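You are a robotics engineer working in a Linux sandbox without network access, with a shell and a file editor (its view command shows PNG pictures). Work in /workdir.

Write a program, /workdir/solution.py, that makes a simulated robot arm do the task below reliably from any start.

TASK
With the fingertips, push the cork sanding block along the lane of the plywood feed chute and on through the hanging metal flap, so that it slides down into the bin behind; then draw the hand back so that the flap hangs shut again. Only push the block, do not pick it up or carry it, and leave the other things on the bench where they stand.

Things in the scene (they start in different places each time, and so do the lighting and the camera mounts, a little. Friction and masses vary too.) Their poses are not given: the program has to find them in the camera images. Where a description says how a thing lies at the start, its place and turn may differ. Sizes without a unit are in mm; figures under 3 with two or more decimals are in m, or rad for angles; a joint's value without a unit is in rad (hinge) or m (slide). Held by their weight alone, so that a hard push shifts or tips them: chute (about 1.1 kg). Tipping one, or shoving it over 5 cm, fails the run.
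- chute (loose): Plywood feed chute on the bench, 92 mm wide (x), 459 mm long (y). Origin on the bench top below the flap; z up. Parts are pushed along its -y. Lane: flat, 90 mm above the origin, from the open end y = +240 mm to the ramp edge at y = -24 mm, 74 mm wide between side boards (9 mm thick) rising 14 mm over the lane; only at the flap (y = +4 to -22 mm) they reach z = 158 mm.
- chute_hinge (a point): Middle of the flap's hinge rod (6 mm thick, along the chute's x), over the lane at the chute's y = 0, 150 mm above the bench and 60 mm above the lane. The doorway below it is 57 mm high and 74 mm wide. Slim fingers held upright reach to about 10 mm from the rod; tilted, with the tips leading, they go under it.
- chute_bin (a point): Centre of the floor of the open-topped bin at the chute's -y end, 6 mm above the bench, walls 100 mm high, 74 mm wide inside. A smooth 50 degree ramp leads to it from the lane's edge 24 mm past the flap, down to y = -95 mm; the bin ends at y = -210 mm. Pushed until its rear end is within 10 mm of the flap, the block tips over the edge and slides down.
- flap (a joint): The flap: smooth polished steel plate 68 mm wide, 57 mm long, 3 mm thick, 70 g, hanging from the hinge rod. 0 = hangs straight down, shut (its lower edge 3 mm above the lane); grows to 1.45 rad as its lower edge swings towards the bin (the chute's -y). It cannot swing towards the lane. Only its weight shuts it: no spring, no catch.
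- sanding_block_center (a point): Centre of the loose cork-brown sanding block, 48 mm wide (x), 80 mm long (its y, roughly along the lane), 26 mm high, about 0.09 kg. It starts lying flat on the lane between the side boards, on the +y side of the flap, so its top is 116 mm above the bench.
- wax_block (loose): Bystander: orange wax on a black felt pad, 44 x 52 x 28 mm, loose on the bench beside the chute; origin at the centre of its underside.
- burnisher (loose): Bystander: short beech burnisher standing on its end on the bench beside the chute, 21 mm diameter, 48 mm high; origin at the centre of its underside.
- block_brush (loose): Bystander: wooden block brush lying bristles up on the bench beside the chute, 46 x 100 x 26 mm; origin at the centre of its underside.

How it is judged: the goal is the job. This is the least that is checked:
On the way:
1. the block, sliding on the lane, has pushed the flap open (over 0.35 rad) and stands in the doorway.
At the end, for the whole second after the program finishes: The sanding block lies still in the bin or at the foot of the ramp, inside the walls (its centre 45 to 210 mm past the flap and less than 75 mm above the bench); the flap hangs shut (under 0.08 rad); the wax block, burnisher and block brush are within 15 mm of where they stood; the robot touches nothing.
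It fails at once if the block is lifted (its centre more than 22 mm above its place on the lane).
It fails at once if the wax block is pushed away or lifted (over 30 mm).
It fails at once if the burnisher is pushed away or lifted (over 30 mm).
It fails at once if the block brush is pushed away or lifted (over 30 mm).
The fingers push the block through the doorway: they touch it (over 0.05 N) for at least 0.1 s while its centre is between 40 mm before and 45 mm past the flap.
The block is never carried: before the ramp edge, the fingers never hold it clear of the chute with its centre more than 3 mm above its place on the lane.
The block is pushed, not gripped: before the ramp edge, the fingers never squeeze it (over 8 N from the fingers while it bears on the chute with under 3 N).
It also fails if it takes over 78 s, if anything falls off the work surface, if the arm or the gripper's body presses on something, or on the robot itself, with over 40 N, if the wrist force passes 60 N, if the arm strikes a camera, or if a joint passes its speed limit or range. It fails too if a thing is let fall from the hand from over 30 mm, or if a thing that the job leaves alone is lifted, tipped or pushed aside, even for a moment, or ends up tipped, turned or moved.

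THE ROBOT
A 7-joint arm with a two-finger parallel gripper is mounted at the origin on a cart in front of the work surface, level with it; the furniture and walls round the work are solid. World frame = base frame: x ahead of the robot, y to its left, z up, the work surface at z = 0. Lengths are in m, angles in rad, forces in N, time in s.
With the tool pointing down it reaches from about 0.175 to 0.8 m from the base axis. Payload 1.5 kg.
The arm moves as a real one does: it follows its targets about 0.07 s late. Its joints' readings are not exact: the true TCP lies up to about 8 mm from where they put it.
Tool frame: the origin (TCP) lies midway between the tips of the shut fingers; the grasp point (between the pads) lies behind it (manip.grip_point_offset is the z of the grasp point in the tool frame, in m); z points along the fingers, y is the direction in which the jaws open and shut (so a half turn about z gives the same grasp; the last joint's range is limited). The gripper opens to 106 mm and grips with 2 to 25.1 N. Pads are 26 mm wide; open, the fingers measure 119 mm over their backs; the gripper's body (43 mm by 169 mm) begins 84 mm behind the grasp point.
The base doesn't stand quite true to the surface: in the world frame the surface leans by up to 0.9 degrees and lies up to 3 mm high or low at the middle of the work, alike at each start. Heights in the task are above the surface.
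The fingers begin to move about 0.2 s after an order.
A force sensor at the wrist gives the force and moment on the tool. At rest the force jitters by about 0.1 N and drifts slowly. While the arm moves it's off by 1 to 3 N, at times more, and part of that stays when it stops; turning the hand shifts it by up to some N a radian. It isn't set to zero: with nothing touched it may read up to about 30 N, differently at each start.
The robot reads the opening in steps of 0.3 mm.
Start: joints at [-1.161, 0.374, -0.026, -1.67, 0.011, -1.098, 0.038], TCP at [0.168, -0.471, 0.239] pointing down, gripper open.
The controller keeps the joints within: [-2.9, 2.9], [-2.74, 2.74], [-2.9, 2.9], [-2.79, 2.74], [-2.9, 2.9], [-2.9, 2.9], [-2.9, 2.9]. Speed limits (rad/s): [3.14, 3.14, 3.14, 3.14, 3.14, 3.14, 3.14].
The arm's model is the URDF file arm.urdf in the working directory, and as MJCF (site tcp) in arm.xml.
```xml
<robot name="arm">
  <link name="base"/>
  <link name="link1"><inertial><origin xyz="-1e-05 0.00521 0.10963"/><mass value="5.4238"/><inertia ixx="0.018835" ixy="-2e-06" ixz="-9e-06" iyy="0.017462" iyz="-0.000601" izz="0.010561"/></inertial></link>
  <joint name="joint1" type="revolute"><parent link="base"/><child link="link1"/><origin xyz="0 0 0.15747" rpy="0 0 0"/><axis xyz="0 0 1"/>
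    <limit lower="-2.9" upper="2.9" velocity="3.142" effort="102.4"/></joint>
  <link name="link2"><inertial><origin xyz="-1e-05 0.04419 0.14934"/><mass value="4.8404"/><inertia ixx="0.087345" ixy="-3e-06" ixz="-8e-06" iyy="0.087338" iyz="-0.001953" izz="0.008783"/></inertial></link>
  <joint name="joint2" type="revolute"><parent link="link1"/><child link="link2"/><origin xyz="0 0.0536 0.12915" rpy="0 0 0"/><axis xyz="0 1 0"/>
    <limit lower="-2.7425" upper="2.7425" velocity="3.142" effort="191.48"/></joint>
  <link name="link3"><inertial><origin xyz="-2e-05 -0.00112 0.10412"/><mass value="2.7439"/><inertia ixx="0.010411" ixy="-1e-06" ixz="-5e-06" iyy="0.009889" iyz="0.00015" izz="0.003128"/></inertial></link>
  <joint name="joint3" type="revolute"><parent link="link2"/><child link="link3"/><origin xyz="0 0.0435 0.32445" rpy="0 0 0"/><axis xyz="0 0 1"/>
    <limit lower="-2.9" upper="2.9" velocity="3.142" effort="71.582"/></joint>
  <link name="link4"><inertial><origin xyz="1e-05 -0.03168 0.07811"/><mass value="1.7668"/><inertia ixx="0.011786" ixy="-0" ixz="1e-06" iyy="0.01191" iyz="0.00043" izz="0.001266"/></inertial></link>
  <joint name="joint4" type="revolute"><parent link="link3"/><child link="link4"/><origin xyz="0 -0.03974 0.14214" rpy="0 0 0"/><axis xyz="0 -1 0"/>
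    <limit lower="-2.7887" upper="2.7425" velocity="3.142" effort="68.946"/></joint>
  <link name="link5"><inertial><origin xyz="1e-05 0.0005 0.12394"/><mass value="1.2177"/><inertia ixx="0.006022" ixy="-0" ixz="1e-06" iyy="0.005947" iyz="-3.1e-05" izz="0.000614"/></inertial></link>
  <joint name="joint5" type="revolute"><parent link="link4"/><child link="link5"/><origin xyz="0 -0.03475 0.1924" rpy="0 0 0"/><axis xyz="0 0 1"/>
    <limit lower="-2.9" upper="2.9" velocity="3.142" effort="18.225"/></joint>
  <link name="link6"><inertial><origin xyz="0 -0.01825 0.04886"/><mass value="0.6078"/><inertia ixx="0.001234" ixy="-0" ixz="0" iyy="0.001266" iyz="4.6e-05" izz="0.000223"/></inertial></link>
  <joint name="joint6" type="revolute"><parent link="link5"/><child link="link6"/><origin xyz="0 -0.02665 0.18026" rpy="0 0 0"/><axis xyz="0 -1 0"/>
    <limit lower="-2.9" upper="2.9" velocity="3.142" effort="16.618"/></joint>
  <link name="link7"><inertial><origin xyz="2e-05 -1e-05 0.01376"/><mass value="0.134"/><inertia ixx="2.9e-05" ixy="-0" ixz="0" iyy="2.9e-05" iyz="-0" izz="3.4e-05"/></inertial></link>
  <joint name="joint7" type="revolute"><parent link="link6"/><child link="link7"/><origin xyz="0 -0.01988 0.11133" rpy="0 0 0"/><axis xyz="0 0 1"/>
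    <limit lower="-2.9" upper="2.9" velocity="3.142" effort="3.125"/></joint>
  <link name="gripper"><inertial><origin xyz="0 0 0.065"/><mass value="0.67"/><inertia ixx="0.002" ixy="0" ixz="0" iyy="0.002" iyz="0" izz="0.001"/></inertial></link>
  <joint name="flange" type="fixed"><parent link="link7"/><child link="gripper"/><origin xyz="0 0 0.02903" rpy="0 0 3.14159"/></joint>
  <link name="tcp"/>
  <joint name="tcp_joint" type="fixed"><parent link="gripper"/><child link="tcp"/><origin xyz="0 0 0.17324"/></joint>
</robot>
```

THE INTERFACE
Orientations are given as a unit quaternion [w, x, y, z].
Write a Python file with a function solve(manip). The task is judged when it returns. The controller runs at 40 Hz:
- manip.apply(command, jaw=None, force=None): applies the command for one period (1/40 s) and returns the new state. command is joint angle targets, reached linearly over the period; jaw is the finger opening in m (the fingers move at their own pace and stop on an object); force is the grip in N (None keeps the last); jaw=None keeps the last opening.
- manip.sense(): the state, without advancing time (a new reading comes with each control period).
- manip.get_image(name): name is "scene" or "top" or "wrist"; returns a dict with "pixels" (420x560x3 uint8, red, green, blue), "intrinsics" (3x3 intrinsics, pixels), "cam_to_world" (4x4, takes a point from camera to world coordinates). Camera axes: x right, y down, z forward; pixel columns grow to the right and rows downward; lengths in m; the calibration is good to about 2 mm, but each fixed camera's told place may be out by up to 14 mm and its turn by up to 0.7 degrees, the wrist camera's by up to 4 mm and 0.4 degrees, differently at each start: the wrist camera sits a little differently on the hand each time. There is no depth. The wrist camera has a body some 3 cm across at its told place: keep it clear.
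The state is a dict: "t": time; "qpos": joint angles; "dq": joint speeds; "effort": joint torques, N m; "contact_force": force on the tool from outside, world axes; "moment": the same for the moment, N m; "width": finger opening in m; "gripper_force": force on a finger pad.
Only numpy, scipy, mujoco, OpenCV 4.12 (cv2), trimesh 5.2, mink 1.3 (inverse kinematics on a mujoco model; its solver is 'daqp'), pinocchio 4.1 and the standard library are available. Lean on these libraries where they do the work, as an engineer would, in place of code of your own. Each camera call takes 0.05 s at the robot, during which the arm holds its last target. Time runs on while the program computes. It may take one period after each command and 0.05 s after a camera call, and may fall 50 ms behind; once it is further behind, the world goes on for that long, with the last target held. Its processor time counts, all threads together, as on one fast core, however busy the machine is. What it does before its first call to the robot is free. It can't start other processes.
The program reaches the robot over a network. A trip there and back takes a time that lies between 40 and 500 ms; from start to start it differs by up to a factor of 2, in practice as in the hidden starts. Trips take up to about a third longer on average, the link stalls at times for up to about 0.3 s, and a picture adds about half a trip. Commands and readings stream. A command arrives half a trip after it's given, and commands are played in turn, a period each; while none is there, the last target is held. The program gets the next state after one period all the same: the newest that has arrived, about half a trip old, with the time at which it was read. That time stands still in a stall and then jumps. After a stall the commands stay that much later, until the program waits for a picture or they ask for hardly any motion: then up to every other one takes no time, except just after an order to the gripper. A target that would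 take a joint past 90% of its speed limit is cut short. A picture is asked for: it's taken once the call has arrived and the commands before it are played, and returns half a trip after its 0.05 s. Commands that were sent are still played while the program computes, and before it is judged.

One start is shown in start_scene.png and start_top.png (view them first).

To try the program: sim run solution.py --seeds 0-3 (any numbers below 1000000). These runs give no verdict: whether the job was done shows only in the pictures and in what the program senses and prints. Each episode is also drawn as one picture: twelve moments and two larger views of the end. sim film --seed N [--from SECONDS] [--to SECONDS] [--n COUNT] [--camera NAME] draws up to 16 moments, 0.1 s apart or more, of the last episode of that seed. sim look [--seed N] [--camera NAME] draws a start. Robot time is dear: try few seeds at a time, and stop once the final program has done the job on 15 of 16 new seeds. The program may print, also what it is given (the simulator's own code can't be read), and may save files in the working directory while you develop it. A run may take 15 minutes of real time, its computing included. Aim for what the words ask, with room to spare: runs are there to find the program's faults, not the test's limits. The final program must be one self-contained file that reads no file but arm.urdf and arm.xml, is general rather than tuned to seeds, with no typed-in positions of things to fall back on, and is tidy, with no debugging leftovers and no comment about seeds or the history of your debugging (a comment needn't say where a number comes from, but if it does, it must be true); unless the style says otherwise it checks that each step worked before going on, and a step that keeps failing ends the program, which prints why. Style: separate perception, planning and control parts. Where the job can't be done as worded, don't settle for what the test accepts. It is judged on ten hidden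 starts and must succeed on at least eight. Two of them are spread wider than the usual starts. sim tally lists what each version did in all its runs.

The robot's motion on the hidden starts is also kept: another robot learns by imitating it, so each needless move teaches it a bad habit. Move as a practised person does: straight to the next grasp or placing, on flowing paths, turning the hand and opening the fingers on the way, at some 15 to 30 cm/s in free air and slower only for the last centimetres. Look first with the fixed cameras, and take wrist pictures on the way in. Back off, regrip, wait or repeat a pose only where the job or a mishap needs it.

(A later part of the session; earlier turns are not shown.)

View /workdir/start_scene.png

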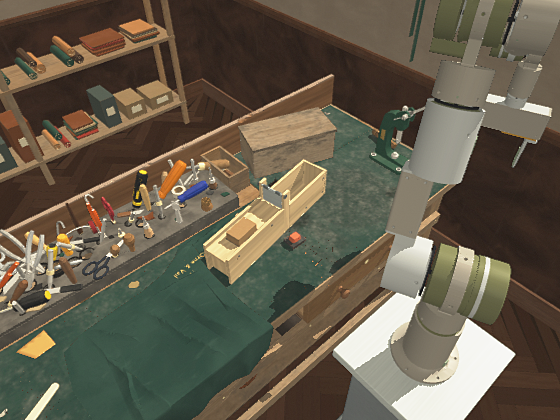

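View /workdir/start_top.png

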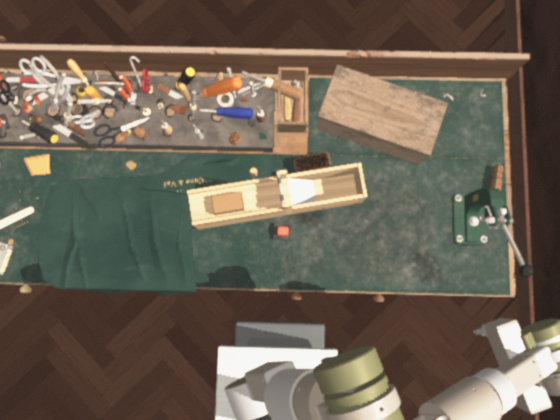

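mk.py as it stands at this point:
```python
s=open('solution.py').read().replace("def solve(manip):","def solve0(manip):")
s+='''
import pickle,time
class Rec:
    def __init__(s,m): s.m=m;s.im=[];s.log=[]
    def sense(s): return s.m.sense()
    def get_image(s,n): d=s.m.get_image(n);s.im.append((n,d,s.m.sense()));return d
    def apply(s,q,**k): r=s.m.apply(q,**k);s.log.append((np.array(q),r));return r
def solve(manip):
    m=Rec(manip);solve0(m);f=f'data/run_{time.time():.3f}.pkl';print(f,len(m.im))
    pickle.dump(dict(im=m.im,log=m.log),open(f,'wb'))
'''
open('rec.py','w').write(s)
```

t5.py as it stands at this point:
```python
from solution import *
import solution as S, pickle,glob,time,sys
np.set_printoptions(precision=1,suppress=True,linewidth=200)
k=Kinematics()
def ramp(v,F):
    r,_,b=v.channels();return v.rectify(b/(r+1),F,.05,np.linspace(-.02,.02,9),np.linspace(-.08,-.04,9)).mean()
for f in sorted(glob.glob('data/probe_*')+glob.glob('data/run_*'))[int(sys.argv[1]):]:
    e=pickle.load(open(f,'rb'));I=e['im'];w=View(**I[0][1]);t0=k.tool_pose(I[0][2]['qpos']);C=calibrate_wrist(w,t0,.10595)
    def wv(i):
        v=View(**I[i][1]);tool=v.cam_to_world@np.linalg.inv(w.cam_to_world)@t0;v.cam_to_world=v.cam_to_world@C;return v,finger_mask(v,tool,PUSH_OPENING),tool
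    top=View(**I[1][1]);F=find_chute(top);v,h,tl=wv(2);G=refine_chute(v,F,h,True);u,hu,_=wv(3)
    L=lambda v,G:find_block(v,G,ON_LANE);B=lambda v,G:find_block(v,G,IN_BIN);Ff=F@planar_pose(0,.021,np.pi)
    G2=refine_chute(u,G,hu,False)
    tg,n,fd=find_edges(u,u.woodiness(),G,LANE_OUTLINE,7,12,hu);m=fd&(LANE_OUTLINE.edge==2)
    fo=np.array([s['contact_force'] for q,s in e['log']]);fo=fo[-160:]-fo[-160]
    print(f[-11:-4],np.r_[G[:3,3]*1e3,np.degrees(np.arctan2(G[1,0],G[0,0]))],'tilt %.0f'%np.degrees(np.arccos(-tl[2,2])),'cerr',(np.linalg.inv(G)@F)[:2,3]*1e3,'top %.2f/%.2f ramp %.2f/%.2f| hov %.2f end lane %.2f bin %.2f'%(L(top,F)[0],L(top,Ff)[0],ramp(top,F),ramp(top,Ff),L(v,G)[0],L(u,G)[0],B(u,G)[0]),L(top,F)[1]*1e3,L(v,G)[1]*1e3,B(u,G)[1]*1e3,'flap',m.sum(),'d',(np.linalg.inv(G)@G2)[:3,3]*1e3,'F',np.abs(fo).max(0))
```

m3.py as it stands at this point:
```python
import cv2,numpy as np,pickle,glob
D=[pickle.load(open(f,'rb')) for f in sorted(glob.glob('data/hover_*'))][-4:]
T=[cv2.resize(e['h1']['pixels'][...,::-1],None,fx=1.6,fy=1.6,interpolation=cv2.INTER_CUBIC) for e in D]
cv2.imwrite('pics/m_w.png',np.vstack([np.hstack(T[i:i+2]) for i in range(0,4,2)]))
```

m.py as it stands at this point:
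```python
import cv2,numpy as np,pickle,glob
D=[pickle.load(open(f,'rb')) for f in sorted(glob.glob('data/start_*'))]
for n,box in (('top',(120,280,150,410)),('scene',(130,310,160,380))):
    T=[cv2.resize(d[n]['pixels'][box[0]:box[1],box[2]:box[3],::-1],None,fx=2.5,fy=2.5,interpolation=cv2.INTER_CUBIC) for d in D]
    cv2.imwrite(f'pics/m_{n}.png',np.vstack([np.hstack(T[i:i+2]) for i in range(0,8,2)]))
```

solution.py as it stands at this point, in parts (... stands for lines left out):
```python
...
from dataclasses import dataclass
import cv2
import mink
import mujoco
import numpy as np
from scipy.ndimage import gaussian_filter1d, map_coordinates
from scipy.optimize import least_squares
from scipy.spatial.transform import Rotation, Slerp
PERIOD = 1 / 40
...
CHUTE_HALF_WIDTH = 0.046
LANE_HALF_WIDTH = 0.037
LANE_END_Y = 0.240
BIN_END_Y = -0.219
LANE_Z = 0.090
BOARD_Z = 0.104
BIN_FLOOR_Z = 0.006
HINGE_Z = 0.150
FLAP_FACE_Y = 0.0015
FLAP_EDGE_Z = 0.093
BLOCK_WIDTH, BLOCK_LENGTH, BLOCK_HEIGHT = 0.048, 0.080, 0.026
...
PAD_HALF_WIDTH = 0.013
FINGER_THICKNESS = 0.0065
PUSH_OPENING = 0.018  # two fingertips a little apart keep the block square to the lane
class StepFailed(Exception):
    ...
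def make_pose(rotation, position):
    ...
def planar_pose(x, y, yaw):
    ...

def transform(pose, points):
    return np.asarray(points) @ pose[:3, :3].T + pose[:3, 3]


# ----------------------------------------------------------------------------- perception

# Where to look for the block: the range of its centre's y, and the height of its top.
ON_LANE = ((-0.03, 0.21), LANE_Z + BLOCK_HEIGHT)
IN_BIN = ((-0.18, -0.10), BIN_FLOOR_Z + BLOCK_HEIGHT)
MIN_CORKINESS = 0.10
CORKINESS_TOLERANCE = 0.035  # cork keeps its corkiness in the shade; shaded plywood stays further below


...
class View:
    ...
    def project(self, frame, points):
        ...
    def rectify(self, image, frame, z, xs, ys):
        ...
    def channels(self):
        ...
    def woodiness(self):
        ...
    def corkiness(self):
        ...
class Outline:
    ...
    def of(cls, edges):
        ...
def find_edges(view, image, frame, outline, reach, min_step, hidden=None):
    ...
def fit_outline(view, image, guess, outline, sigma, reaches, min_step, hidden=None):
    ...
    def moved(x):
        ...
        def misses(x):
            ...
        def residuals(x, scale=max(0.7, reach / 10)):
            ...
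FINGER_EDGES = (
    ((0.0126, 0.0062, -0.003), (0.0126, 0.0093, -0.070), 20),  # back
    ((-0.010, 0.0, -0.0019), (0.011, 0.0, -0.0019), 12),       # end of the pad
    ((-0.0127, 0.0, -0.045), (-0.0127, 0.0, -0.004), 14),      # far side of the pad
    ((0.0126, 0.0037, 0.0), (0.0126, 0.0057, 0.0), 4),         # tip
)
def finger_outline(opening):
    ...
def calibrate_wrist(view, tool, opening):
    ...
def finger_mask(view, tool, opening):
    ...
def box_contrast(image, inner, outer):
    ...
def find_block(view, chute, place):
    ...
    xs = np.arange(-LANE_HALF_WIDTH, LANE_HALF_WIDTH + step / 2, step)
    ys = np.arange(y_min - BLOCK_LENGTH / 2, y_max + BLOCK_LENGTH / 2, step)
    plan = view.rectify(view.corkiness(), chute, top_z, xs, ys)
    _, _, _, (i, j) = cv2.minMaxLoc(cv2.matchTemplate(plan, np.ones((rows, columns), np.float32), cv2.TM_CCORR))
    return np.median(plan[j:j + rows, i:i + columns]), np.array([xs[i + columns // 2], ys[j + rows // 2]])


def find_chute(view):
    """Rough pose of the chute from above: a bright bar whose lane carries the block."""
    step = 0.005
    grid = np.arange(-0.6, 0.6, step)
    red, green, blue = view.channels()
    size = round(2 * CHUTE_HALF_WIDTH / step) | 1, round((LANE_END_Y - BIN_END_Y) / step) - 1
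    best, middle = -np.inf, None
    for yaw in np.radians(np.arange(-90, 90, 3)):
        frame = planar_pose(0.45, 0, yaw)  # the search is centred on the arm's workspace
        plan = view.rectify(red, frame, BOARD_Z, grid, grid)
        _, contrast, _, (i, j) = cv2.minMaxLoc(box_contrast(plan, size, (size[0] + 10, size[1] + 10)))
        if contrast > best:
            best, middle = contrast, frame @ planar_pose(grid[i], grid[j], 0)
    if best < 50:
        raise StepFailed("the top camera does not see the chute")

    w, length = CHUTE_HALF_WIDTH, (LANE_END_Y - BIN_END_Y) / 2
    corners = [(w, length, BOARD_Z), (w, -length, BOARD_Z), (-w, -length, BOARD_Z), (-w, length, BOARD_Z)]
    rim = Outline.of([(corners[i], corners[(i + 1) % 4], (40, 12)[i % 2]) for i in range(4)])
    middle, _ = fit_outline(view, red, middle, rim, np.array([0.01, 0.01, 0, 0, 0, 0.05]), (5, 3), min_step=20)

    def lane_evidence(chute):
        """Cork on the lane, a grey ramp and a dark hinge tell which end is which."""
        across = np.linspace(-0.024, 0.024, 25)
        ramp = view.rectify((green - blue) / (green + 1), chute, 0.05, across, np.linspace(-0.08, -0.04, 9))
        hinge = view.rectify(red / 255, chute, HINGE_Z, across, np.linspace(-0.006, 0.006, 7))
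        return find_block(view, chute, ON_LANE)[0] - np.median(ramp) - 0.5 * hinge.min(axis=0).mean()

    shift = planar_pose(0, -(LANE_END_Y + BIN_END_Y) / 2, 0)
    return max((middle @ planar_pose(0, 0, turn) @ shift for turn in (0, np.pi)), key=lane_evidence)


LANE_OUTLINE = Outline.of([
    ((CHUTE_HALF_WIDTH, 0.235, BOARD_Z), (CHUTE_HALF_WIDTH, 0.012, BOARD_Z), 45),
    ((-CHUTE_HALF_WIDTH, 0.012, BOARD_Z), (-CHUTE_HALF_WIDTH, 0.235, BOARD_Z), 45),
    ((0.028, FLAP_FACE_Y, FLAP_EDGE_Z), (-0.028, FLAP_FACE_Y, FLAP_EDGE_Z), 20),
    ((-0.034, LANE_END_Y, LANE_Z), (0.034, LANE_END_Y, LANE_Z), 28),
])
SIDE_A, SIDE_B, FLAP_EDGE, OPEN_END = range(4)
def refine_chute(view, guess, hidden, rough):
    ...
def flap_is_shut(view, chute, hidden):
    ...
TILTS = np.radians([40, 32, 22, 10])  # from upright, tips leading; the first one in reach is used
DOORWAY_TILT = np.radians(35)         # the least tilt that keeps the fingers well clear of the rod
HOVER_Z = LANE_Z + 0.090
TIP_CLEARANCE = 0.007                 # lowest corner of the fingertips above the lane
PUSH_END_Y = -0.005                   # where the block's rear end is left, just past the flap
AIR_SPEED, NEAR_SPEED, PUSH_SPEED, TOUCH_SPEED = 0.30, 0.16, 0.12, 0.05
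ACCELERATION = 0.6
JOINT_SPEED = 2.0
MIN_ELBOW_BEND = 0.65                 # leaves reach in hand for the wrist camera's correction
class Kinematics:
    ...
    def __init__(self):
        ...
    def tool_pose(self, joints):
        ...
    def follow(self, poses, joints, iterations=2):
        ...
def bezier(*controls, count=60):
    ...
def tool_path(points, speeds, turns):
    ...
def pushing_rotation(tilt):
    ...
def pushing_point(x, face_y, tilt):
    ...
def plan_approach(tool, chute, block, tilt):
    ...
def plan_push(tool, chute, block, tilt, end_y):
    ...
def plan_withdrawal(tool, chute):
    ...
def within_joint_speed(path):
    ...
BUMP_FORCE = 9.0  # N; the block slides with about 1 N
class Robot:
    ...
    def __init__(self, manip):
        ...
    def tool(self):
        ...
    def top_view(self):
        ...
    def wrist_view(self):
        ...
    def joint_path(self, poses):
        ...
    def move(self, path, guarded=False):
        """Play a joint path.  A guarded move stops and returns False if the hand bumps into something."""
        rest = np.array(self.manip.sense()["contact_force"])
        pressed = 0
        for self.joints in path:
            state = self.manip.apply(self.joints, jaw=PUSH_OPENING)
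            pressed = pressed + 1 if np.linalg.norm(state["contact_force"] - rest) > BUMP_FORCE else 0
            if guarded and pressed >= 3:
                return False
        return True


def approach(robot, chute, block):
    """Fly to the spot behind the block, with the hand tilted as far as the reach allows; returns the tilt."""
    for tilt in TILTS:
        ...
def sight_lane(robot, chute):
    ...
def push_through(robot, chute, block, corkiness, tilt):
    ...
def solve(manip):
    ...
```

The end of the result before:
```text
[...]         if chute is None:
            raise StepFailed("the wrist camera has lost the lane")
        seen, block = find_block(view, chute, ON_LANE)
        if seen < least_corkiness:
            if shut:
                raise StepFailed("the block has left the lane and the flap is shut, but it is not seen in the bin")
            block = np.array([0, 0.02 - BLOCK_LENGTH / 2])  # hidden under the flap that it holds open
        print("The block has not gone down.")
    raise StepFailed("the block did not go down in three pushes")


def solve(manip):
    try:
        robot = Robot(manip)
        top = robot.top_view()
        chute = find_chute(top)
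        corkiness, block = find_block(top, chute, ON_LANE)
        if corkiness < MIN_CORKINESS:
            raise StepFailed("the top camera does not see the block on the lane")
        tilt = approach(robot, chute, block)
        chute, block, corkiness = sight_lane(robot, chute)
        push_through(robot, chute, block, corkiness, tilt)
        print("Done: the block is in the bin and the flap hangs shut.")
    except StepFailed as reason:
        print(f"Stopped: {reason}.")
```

```bash
cd /workdir; python - <<'E'
s=open('solution.py').read()
s=s.replace('''        for self.joints in path:
            state = self.manip.apply(self.joints, jaw=PUSH_OPENING)
''','''        for target in path:
            self.joints = target
            state = self.manip.apply(target, jaw=PUSH_OPENING)
''').replace('''        return True


def approach(''','''        return True


# ------------------------------------------------------------------------------- the job

def approach(''')
open('solution.py','w').write(s)
E
sim run solution.py --seeds 100-107
```

```text
seed 100: ran (6.61 s, 0.1 s of it while the program computed)
  peaks (forces smoothed over 0.04 s; joint_speed as a share of its limit): {'wrist_N': 2.29, 'joint_speed': 0.62}
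  printed:
    Stopped: the wrist camera does not make out the lane and the block.
seed 101: ran (11.49 s, 0.18 s of it while the program computed)
  peaks (forces smoothed over 0.04 s; joint_speed as a share of its limit): {'wrist_N': 3.52, 'joint_speed': 0.59}
  printed:
    Done: the block is in the bin and the flap hangs shut.
seed 102: ran (10.72 s, 0.08 s of it while the program computed)
  peaks (forces smoothed over 0.04 s; joint_speed as a share of its limit): {'wrist_N': 1.26, 'joint_speed': 0.51}
  printed:
    Done: the block is in the bin and the flap hangs shut.
seed 103: ran (11.49 s, 0.15 s of it while the program computed)
  peaks (forces smoothed over 0.04 s; joint_speed as a share of its limit): {'wrist_N': 1.13, 'joint_speed': 0.6}
  printed:
    Done: the block is in the bin and the flap hangs shut.
seed 104: ran (10.62 s)
  peaks (forces smoothed over 0.04 s; joint_speed as a share of its limit): {'wrist_N': 1.78, 'joint_speed': 0.51}
  printed:
    Done: the block is in the bin and the flap hangs shut.
seed 105: ran (10.74 s, 0.09 s of it while the program computed)
  peaks (forces smoothed over 0.04 s; joint_speed as a share of its limit): {'wrist_N': 2.65, 'joint_speed': 0.53}
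  printed:
    Done: the block is in the bin and the flap hangs shut.
seed 106: ran (2.74 s, 0.07 s of it while the program computed)
  peaks (forces smoothed over 0.04 s; joint_speed as a share of its limit): {'wrist_N': 0.1, 'joint_speed': 0.0}
  printed:
    Stopped: the top camera does not see the block on the lane.
seed 107: ran (11.53 s, 0.07 s of it while the program computed)
  peaks (forces smoothed over 0.04 s; joint_speed as a share of its limit): {'wrist_N': 3.87, 'joint_speed': 0.54}
  printed:
    Done: the block is in the bin and the flap hangs shut.
seed 100 drawn, picture: /workdir/pics/film_31_100.png
seed 101 drawn, picture: /workdir/pics/film_31_101.png
seed 102 drawn, picture: /workdir/pics/film_31_102.png
seed 103 drawn, picture: /workdir/pics/film_31_103.png
seed 104 drawn, picture: /workdir/pics/film_31_104.png
seed 105 drawn, picture: /workdir/pics/film_31_105.png
seed 107 drawn, picture: /workdir/pics/film_31_107.png
8 run
```

```bash
cd /workdir; python mk.py; sed -i 's#data/run_#data/bad_#' rec.py; sim run rec.py --seeds 100; sim run rec.py --seeds 106; cat > t9.py <<'E'
from solution import *
import pickle,glob
np.set_printoptions(precision=3,suppress=True,linewidth=200)
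k=Kinematics();T=[]
for f in sorted(glob.glob('data/bad_*')):
    I=pickle.load(open(f,'rb'))['im'];top=View(**I[1][1]);F=find_chute(top);print(F[:3,3],np.degrees(np.arctan2(F[1,0],F[0,0])),find_block(top,F,ON_LANE))
    im=top.pixels[...,::-1].copy()
    for p in top.project(F,LANE_OUTLINE.points[::3]): cv2.circle(im,tuple(p.round().astype(int)),0,(0,0,255),-1)
    a=cv2.resize(im[100:310,130:410],None,fx=3,fy=3,interpolation=cv2.INTER_CUBIC);b=a*0
    if len(I)>2:
        w=View(**I[0][1]);t0=k.tool_pose(I[0][2]['qpos']);C=calibrate_wrist(w,t0,.10595);v=View(**I[2][1]);tool=v.cam_to_world@np.linalg.inv(w.cam_to_world)@t0;v.cam_to_world=v.cam_to_world@C;h=finger_mask(v,tool,PUSH_OPENING)
        g,_=fit_outline(v,v.woodiness(),F,LANE_OUTLINE,np.array([.02,.02,.002,0,0,.04]),(50,20),20,h)
        G,on=fit_outline(v,v.woodiness(),g,LANE_OUTLINE,np.array([.01,.01,.01,.002,.004,.02]),(8,3),15,h);print(G[:3,3],np.bincount(LANE_OUTLINE.edge,on),find_block(v,G,ON_LANE))
        b=cv2.resize(v.pixels[...,::-1],None,fx=1.5,fy=1.5)
        for H,c in ((F,(255,0,0)),(G,(0,0,255))):
            for p in v.project(H,LANE_OUTLINE.points): cv2.circle(b,tuple((p*1.5).round().astype(int)),1,c,-1)
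    T.append(np.hstack([a,b]))
cv2.imwrite('pics/m_w.png',np.vstack(T))
E
python t9.py
```

View /workdir/pics/m_w.png

```text
seed 100: ran (6.6 s, 0.07 s of it while the program computed)
  peaks (forces smoothed over 0.04 s; joint_speed as a share of its limit): {'wrist_N': 2.35, 'joint_speed': 0.62}
  printed:
    Stopped: the wrist camera does not make out the lane and the block.
    data/bad_1799218339.339.pkl 5
seed 100 drawn, picture: /workdir/pics/film_32_100.png
1 run
seed 106: ran (2.72 s, 0.05 s of it while the program computed)
  peaks (forces smoothed over 0.04 s; joint_speed as a share of its limit): {'wrist_N': 0.1, 'joint_speed': 0.0}
  printed:
    Stopped: the top camera does not see the block on the lane.
    data/bad_1799218352.745.pkl 2
1 run
[ 0.039 -0.616  0.   ] -0.3829024915318645 (np.float32(0.13937013), array([-0.015,  0.012]))
[ 0.039 -0.646  0.   ] [ 0.  0. 20.  0.] (np.float32(0.21613826), array([-0.011, -0.012]))
[ 0.06  -0.078  0.   ] 179.3958223097372 (np.float32(0.060601264), array([-0.015,  0.21 ]))
```

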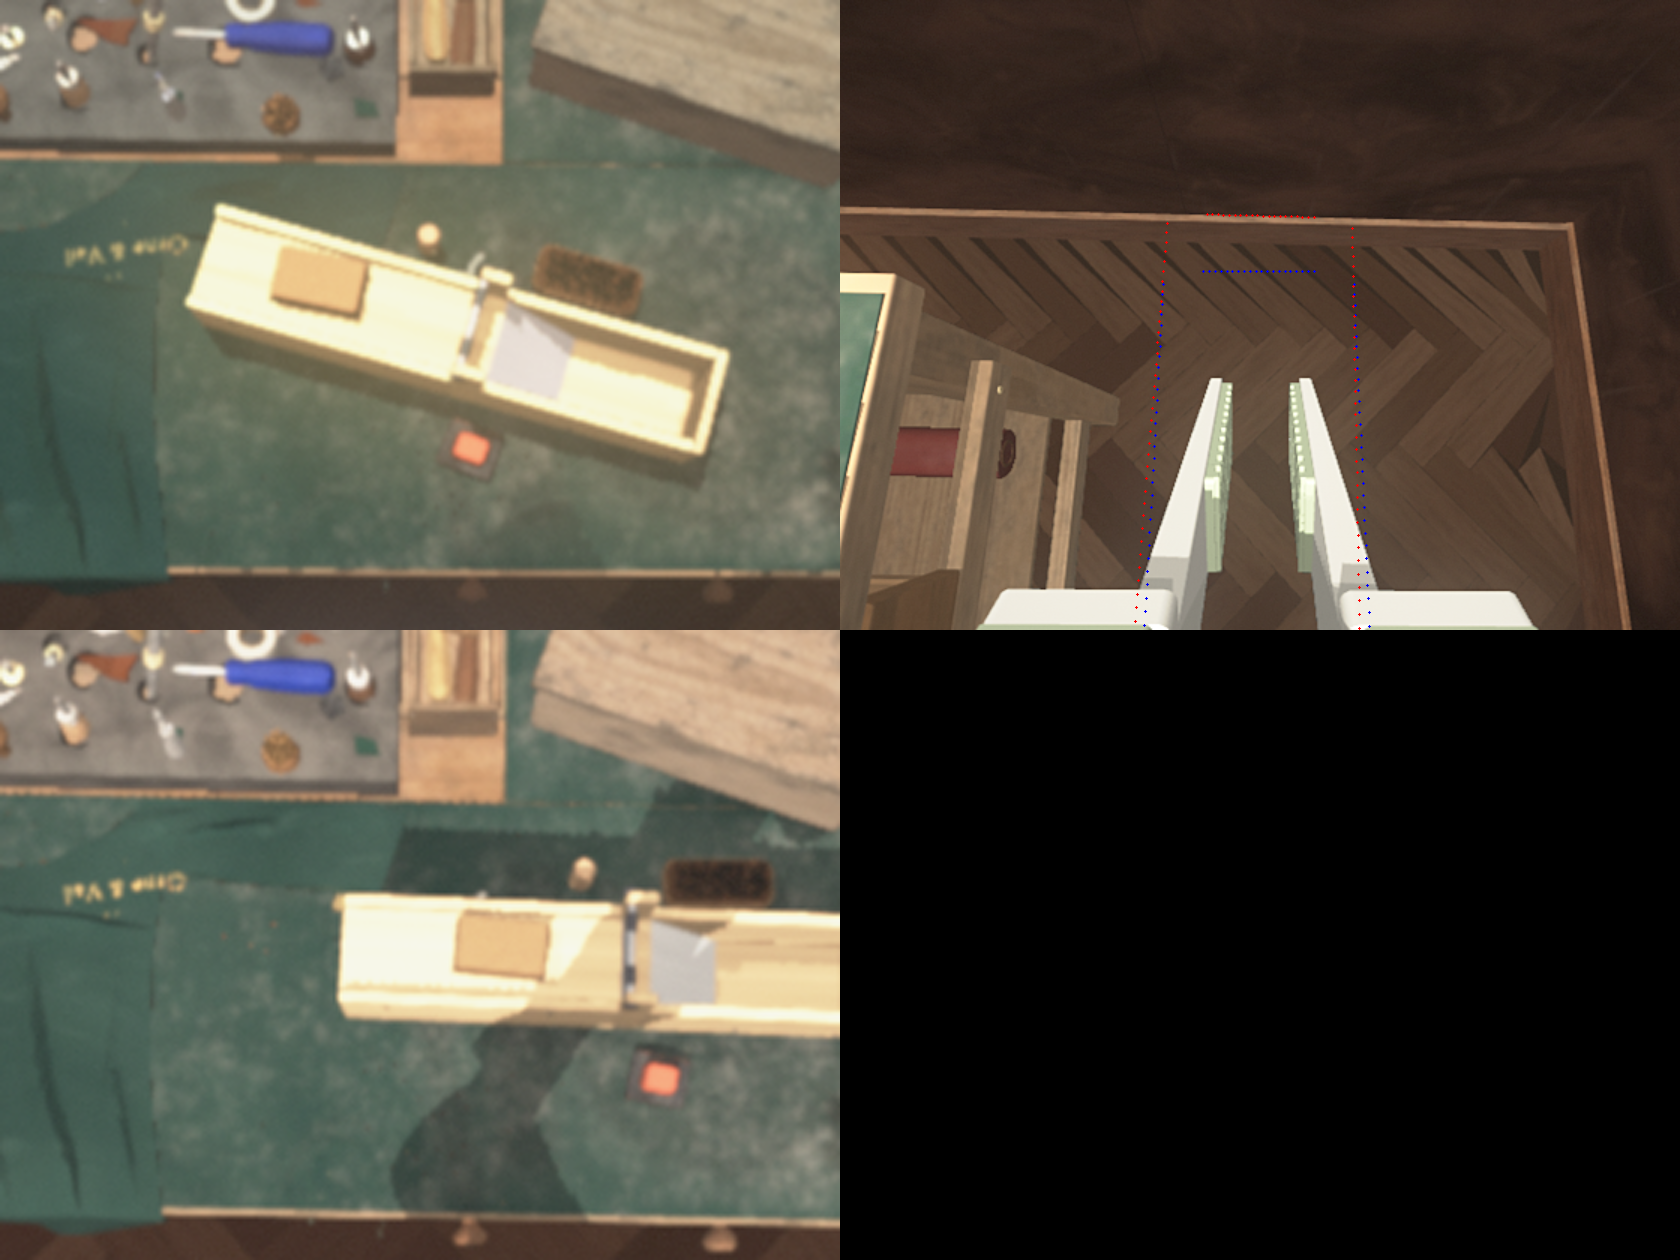

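```bash
cd /workdir; mkdir -p tops; for s in 100 106 $(seq 200 259); do p=$(sim look --seed $s --camera top | sed 's/picture: //'); mv $p tops/$s.png; done; ls tops | wc -l; python - <<'E'
import pickle,glob,cv2,numpy as np
for f,s in zip(sorted(glob.glob('data/bad_*')),(100,106)):
    p=pickle.load(open(f,'rb'))['im'][1][1]['pixels'][...,::-1];l=cv2.imread(f'tops/{s}.png');print(np.abs(p.astype(int)-l).mean())
I=[cv2.resize(cv2.imread(f),None,fx=.5,fy=.5,interpolation=cv2.INTER_AREA) for f in sorted(glob.glob('tops/*'))[:42]]
cv2.imwrite('pics/m_w.png',np.vstack([np.hstack(I[i:i+7]) for i in range(0,42,7)]))
E
```

View /workdir/pics/m_w.png

```text
62
0.9443211451247165
0.9107454648526077
```

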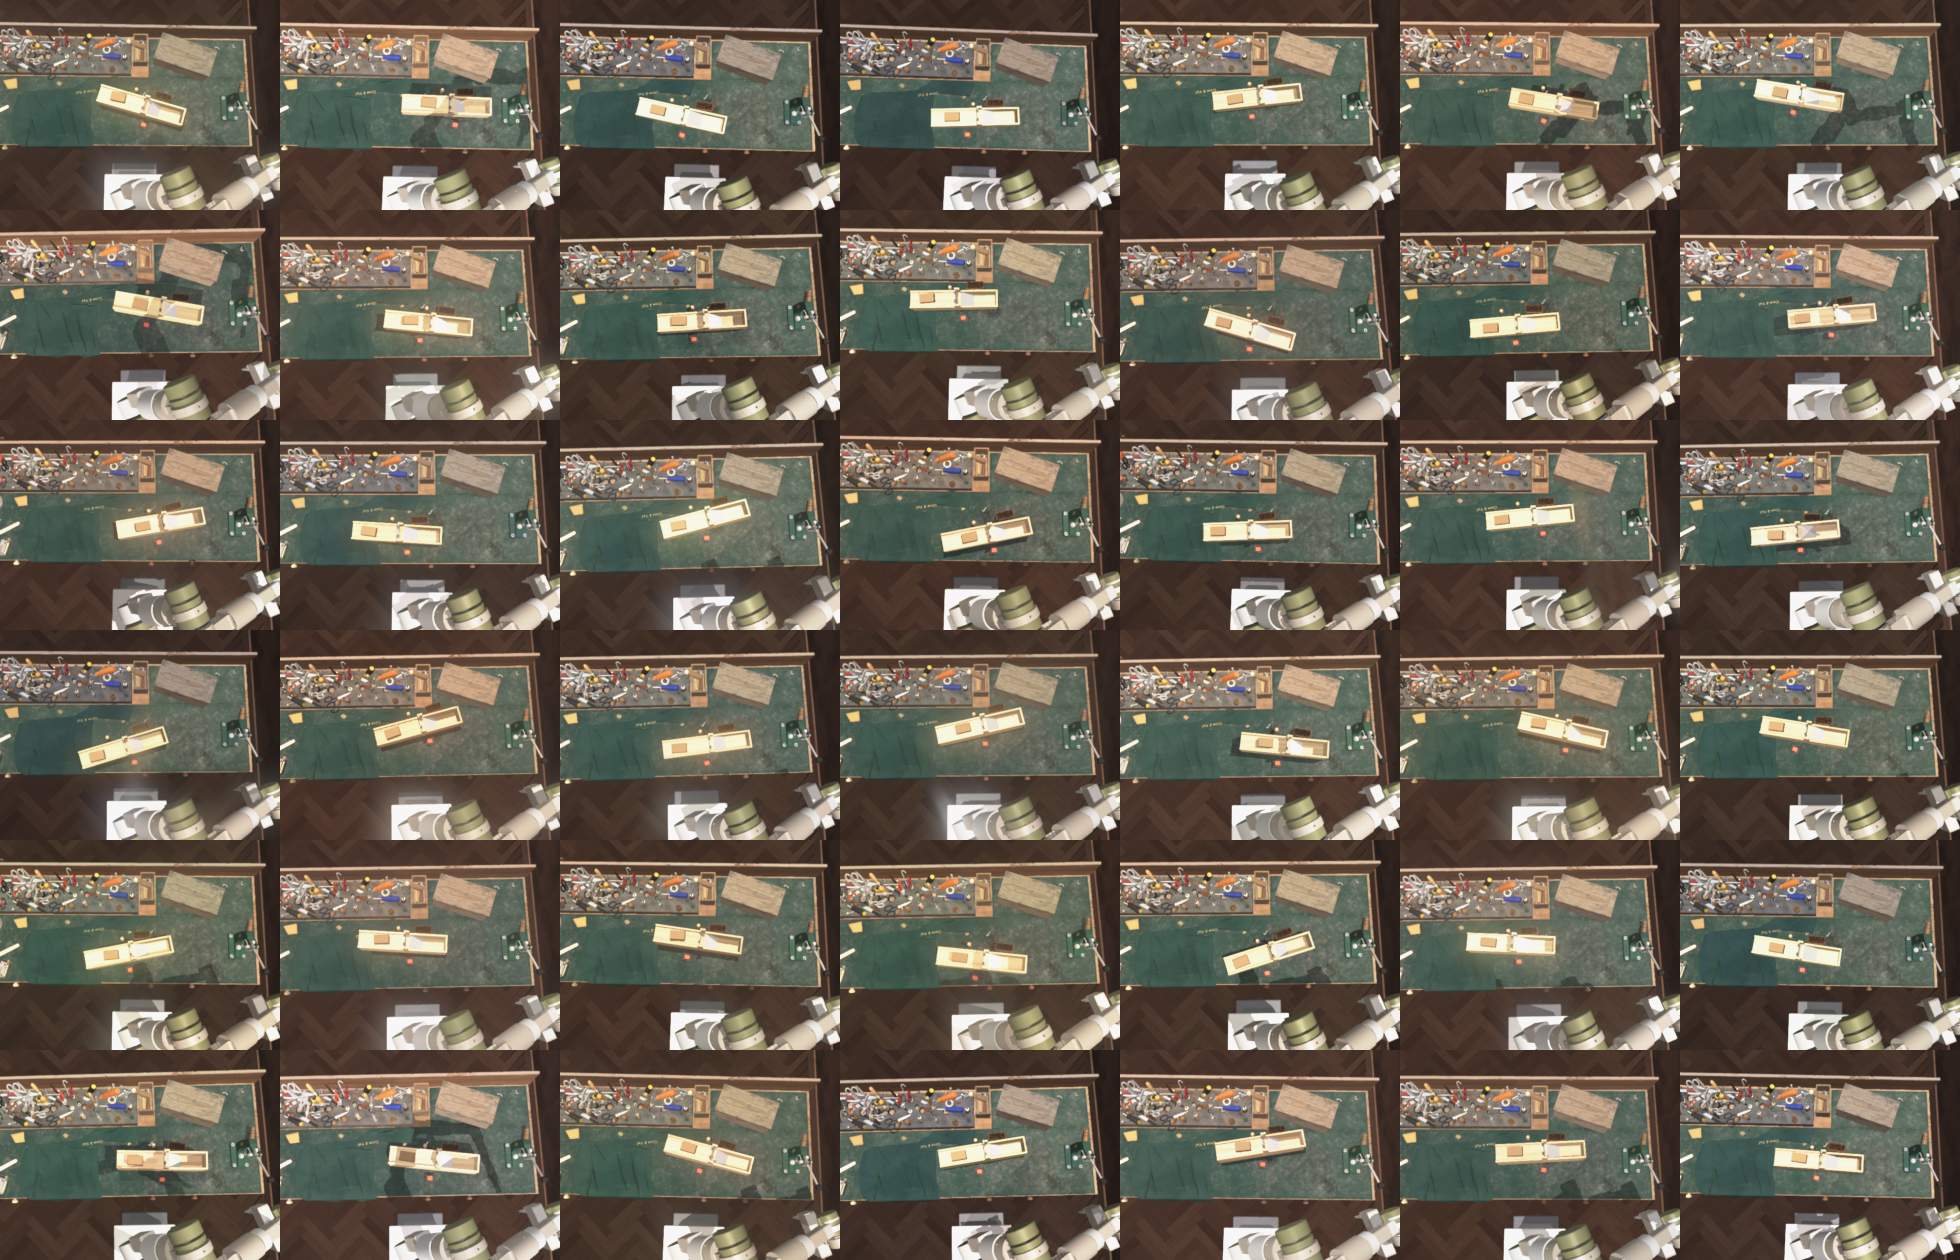

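```bash
cd /workdir; python - <<'E'
s=open('solution.py').read()
def between(a,b,new):
    global s
    i=s.index(a);j=s.index(b,i);s=s[:i]+new+s[j:]
between("def find_chute","    def lane_evidence",'''def find_bar(view, brightness):
    """Frame at the middle of the brightest chute-sized bar in front of the arm, y along it."""
    step = 0.005
    grid = np.arange(-0.7, 0.7, step)
    size = round(2 * CHUTE_HALF_WIDTH / step) | 1, round((LANE_END_Y - BIN_END_Y) / step) - 1
    in_reach = np.hypot(grid[:, None], grid) < WORKSPACE_RADIUS
    best, middle = -np.inf, None
    for yaw in np.radians(np.arange(-90, 90, 3)):
        frame = planar_pose(WORKSPACE_X, 0, yaw)
        ahead = WORKSPACE_X + grid * np.cos(yaw) - grid[:, None] * np.sin(yaw) > WORKSPACE_NEAR_X
        plan = view.rectify(brightness, frame, BOARD_Z, grid, grid)
        contrast = box_contrast(plan, size, (size[0] + 14, size[1] + 10))
        _, peak, _, (i, j) = cv2.minMaxLoc(contrast, (in_reach & ahead).astype(np.uint8))
        if peak > best:
            best, middle = peak, frame @ planar_pose(grid[i], grid[j], 0)
    if best < 50:
        raise StepFailed("the top camera does not see the chute")
    return middle


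def bar_silhouette(camera):
    """The chute's outline from a camera position above it: a wall that faces the camera shows its foot."""
    w, length = CHUTE_HALF_WIDTH, (LANE_END_Y - BIN_END_Y) / 2
    edges = []
    for side in (1, -1):
        z = 0.0 if side * camera[0] > w else BOARD_Z
        edges += [((side * w, side * length, z), (side * w, -side * length, z), 40),
                  ((-side * w, side * length, BOARD_Z), (side * w, side * length, BOARD_Z), 12)]
    return Outline.of(edges)


def find_chute(view):
    """Rough pose of the chute from above."""
    red, green, blue = view.channels()
    middle = find_bar(view, red)
    outline = bar_silhouette((np.linalg.inv(middle) @ view.cam_to_world)[:3, 3])
    lit_or_shaded = np.minimum(red, 180)
    middle, _ = fit_outline(view, lit_or_shaded, middle, outline, np.array([0.01, 0.01, 0, 0, 0, 0.05]),
                            (8, 3), min_step=12)

''')
s=s.replace("# Where to look for the block:",'''# Where to look for the chute's middle: in front of the cart and within the arm's reach.
WORKSPACE_X, WORKSPACE_RADIUS, WORKSPACE_NEAR_X = 0.45, 0.42, 0.25
# Where to look for the block:''')
open('solution.py','w').write(s)
E
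cat > t10.py <<'E'
from solution import *
import pickle,glob,time
np.set_printoptions(precision=0,suppress=True,linewidth=200)
S=[pickle.load(open(f,'rb'))['top'] for f in sorted(glob.glob('data/start_*'))]
C=make_pose(Rotation.from_matrix([e['cam_to_world'][:3,:3] for e in S]).mean().as_matrix(),np.mean([e['cam_to_world'][:3,3] for e in S],0))
T=[];P=[]
for f in sorted(glob.glob('tops/*')):
    v=View(cv2.imread(f)[...,::-1].copy(),S[0]['intrinsics'],C);t=time.process_time();F=find_chute(v);t=time.process_time()-t
    r,g,b=v.channels();a=np.linspace(-.024,.024,25)
    ev=[find_block(v,H,ON_LANE)[0]-np.median(v.rectify((g-b)/(g+1),H,.05,a,np.linspace(-.08,-.04,9)))-.5*v.rectify(r/255,H,.15,a,np.linspace(-.006,.006,7)).min(0).mean() for H in (F,F@planar_pose(0,.021,np.pi))]
    c,bl=find_block(v,F,ON_LANE);gx=np.arange(-.1,.1,.005);gy=np.arange(-.3,.3,.005)
    con=box_contrast(v.rectify(r,F,.104,gx,gy),(19,91),(33,101))[58:68,17:24].max()
    P.append(np.r_[F[:2,3]*1e3,np.degrees(np.arctan2(F[1,0],F[0,0])),bl*1e3,c*100,(ev[0]-ev[1])*100,con,t*1e3]);print(f[5:8],P[-1])
    im=v.rectify(v.pixels,F,.104,np.arange(-.08,.08,.0015),np.arange(-.25,.27,.0015))[...,::-1].copy()
    for x,y,w,h,col in((0,.0105,.046,.2295,(0,0,255)),(*bl,.024,.04,(255,0,0))): cv2.rectangle(im,(round((x-w+.08)/.0015),round((y-h+.25)/.0015)),(round((x+w+.08)/.0015),round((y+h+.25)/.0015)),col)
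    T.append(im)
print(np.min(P,0),np.max(P,0));T+=[T[0]*0]*2
cv2.imwrite('pics/m_w.png',np.vstack([np.hstack(T[i:i+16]) for i in range(0,64,16)]))
E
python t10.py; python t5.py 0 | cut -c1-70
```

View /workdir/pics/m_w.png

```text
100 [497. -22. -17.   1. 132.  15.  18. 113. 467.]
106 [ 499. -154.   -3.    1.  106.   16.   46.  122.  316.]
200 [445.  78. -13.  -3. 132.  16.  32. 142. 310.]
201 [442.  12.   1.  -3. 124.  16.  29. 139. 329.]
202 [547.  -3.   6.  -9. 126.  17.  34. 130. 319.]
203 [503. -87. -10.  -5. 152.  19.  26. 123. 348.]
204 [551.  90. -10.  -9. 106.  17.  48. 135. 335.]
205 [ 537. -109.  -11.   -5.  104.   20.   49.  121.  345.]
206 [457. -57.  -7.  -1. 102.  16.  34. 109. 327.]
207 [472. -26.   3.   1. 128.  18.  17. 133. 331.]
208 [588. 118.   0.  -3. 144.  18.  38. 137. 332.]
209 [423.  36. -17.  -7. 146.  20.  26. 127. 344.]
210 [452. 112.   4. -11. 132.  20.  41. 146. 296.]
211 [497. -78.   4.  -7. 164.  19.  27. 131. 320.]
212 [ 512. -122.    9.   -9.  108.   18.   35.  103.  298.]
213 [462. 101.  -4.  -7. 150.  17.  31. 128. 311.]
214 [536. -42.  14.  -5. 150.  13.  23. 107. 350.]
215 [457. -51.  10.  -5. 104.  20.  35. 137. 329.]
216 [475.  48.   1.  -5. 158.  19.  27. 149. 350.]
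217 [546.  34.   5.  -9. 154.  18.  32. 133. 313.]
218 [464. 111.   5.  -9. 108.  17.  42. 144. 321.]
219 [443.  70.  16. -11. 148.  18.  23. 126. 348.]
220 [552.  -6.  15.  -9. 146.  20.  26. 112. 295.]
221 [455. -52.   7.  -7. 154.  18.  29. 117. 314.]
222 [551. -16.  12.   1. 100.  17.  35. 109. 301.]
223 [ 444. -140.   -6.   -1.  110.   17.   39.  131.  334.]
224 [ 523. -134.  -14.   -3.  138.   18.   22.  108.  323.]
225 [516.  62. -10.  -3. 154.  18.  45. 139. 304.]
226 [466.  42.  10.  -1. 100.  17.  50. 124. 350.]
227 [518.  72.  -4.  -1. 116.  19.  25. 116. 321.]
228 [530.  -7.  -9.  -3. 116.  19.  35. 122. 316.]
229 [421. -24.  -6.  -1. 122.  19.  35. 130. 344.]
230 [462. -61.  17.  -3. 158.  17.  29. 134. 349.]
231 [509. 132.  -3.  -3. 122.  16.  19. 113. 337.]
232 [471. 104. -10.  -5. 110.  17.  56. 146. 315.]
233 [ 472. -124.   -2.   -9.  144.   18.   35.  129.  353.]
234 [473. -91.  -7.  -1. 152.  19.  18. 119. 328.]
235 [501. -60. -16.   1. 116.  19.  36. 117. 295.]
236 [527. -28.   9. -15. 134.  15.  27. 135. 322.]
237 [552. -17.   9.   1.  98.  18.  41. 127. 318.]
238 [518. -17.   2.   3. 138.  19.  37. 129. 320.]
239 [477. -11.  -5.  -5. 110.  15.  41. 131. 317.]
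240 [ 565. -168.   -0.   -9.   70.   18.   23.  115.  336.]
241 [485.  13.  -3.  -7. 128.  18.  20. 136. 333.]
242 [488. 104. -12.  -3. 110.  18.  60. 146. 315.]
243 [445.  24.  13.  -9. 112.  17.  43. 146. 325.]
244 [527. -62.   4.  -9.  94.  18.  40. 135. 336.]
245 [441.  -5. -13.  -5. 126.  15.  24. 116. 298.]
246 [435.  55.   7.  -1. 108.  19.  57. 142. 316.]
247 [488. 104.   2.  -5. 116.  17.  27. 135. 333.]
248 [532. 134.   9.  -1. 114.  14.  32. 117. 346.]
249 [539. -27. -16.  -5. 128.  17.  29. 111. 346.]
250 [490.  70.  -9. -11. 152.  19.  32. 124. 360.]
251 [591. -57.  -5.  -5. 110.  18.  39. 116. 331.]
252 [479.  59.   2.  -7. 132.  17.  33. 143. 319.]
253 [505.  50.   6.  -9. 144.  17.  31. 121. 341.]
254 [526. -44. -11.  -5. 130.  18.  29. 114. 348.]
255 [490. -57.   2.  -9. 140.  16.  16. 135. 342.]
256 [553.  16.  -1.  -9. 116.  18.  42. 125. 337.]
257 [408.  46.  15.   3. 116.  19.  33. 139. 345.]
258 [482.  85. -15.  -1. 152.  18.  34. 141. 320.]
259 [492. -81.   7.  -7. 152.  17.  25. 133. 351.]
[ 408. -168.  -17.  -15.   70.   13.   16.  103.  295.] [591. 134.  17.   3. 164.  20.  60. 149. 467.]
696.858 [529.6 -67.4   1.1 -15.2] tilt 40 cerr [13.5 15.7] top 0.19/0.
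700.881 [438.9 -95.1  -0.7   1.7] tilt 40 cerr [ 3.8 -6. ] top 0.17/0.
701.310 [532.9 -13.    2.7 -15.2] tilt 40 cerr [-10.8   5.4] top 0.15/
704.157 [508.9 164.   -0.8  14.5] tilt 40 cerr [-3.4 21.8] top 0.19/0.
924.670 [489.8  57.7   2.5 -12.9] tilt 40 cerr [-1.9  8. ] top 0.19/0.
927.510 [470.1   1.3   1.    8.8] tilt 40 cerr [ 7.4 -1.3] top 0.17/0.
930.772 [556.1 -55.9   0.9   8.4] tilt 40 cerr [19.2 14.2] top 0.16/0.
937.012 [500.7 -20.4   0.9 -17.3] tilt 40 cerr [-13.3   1.3] top 0.17/
945.561 [474.4 -19.1   1.6 -12. ] tilt 40 cerr [ 3.9 14.1] top 0.18/0.
963.152 [541.8  88.9   0.5  -9.3] tilt 22 cerr [15.3 15.5] top 0.18/0.
168.686 [501.5 -17.2   3.4 -17.2] tilt 40 cerr [-13.1  -2. ] top 0.17/
```

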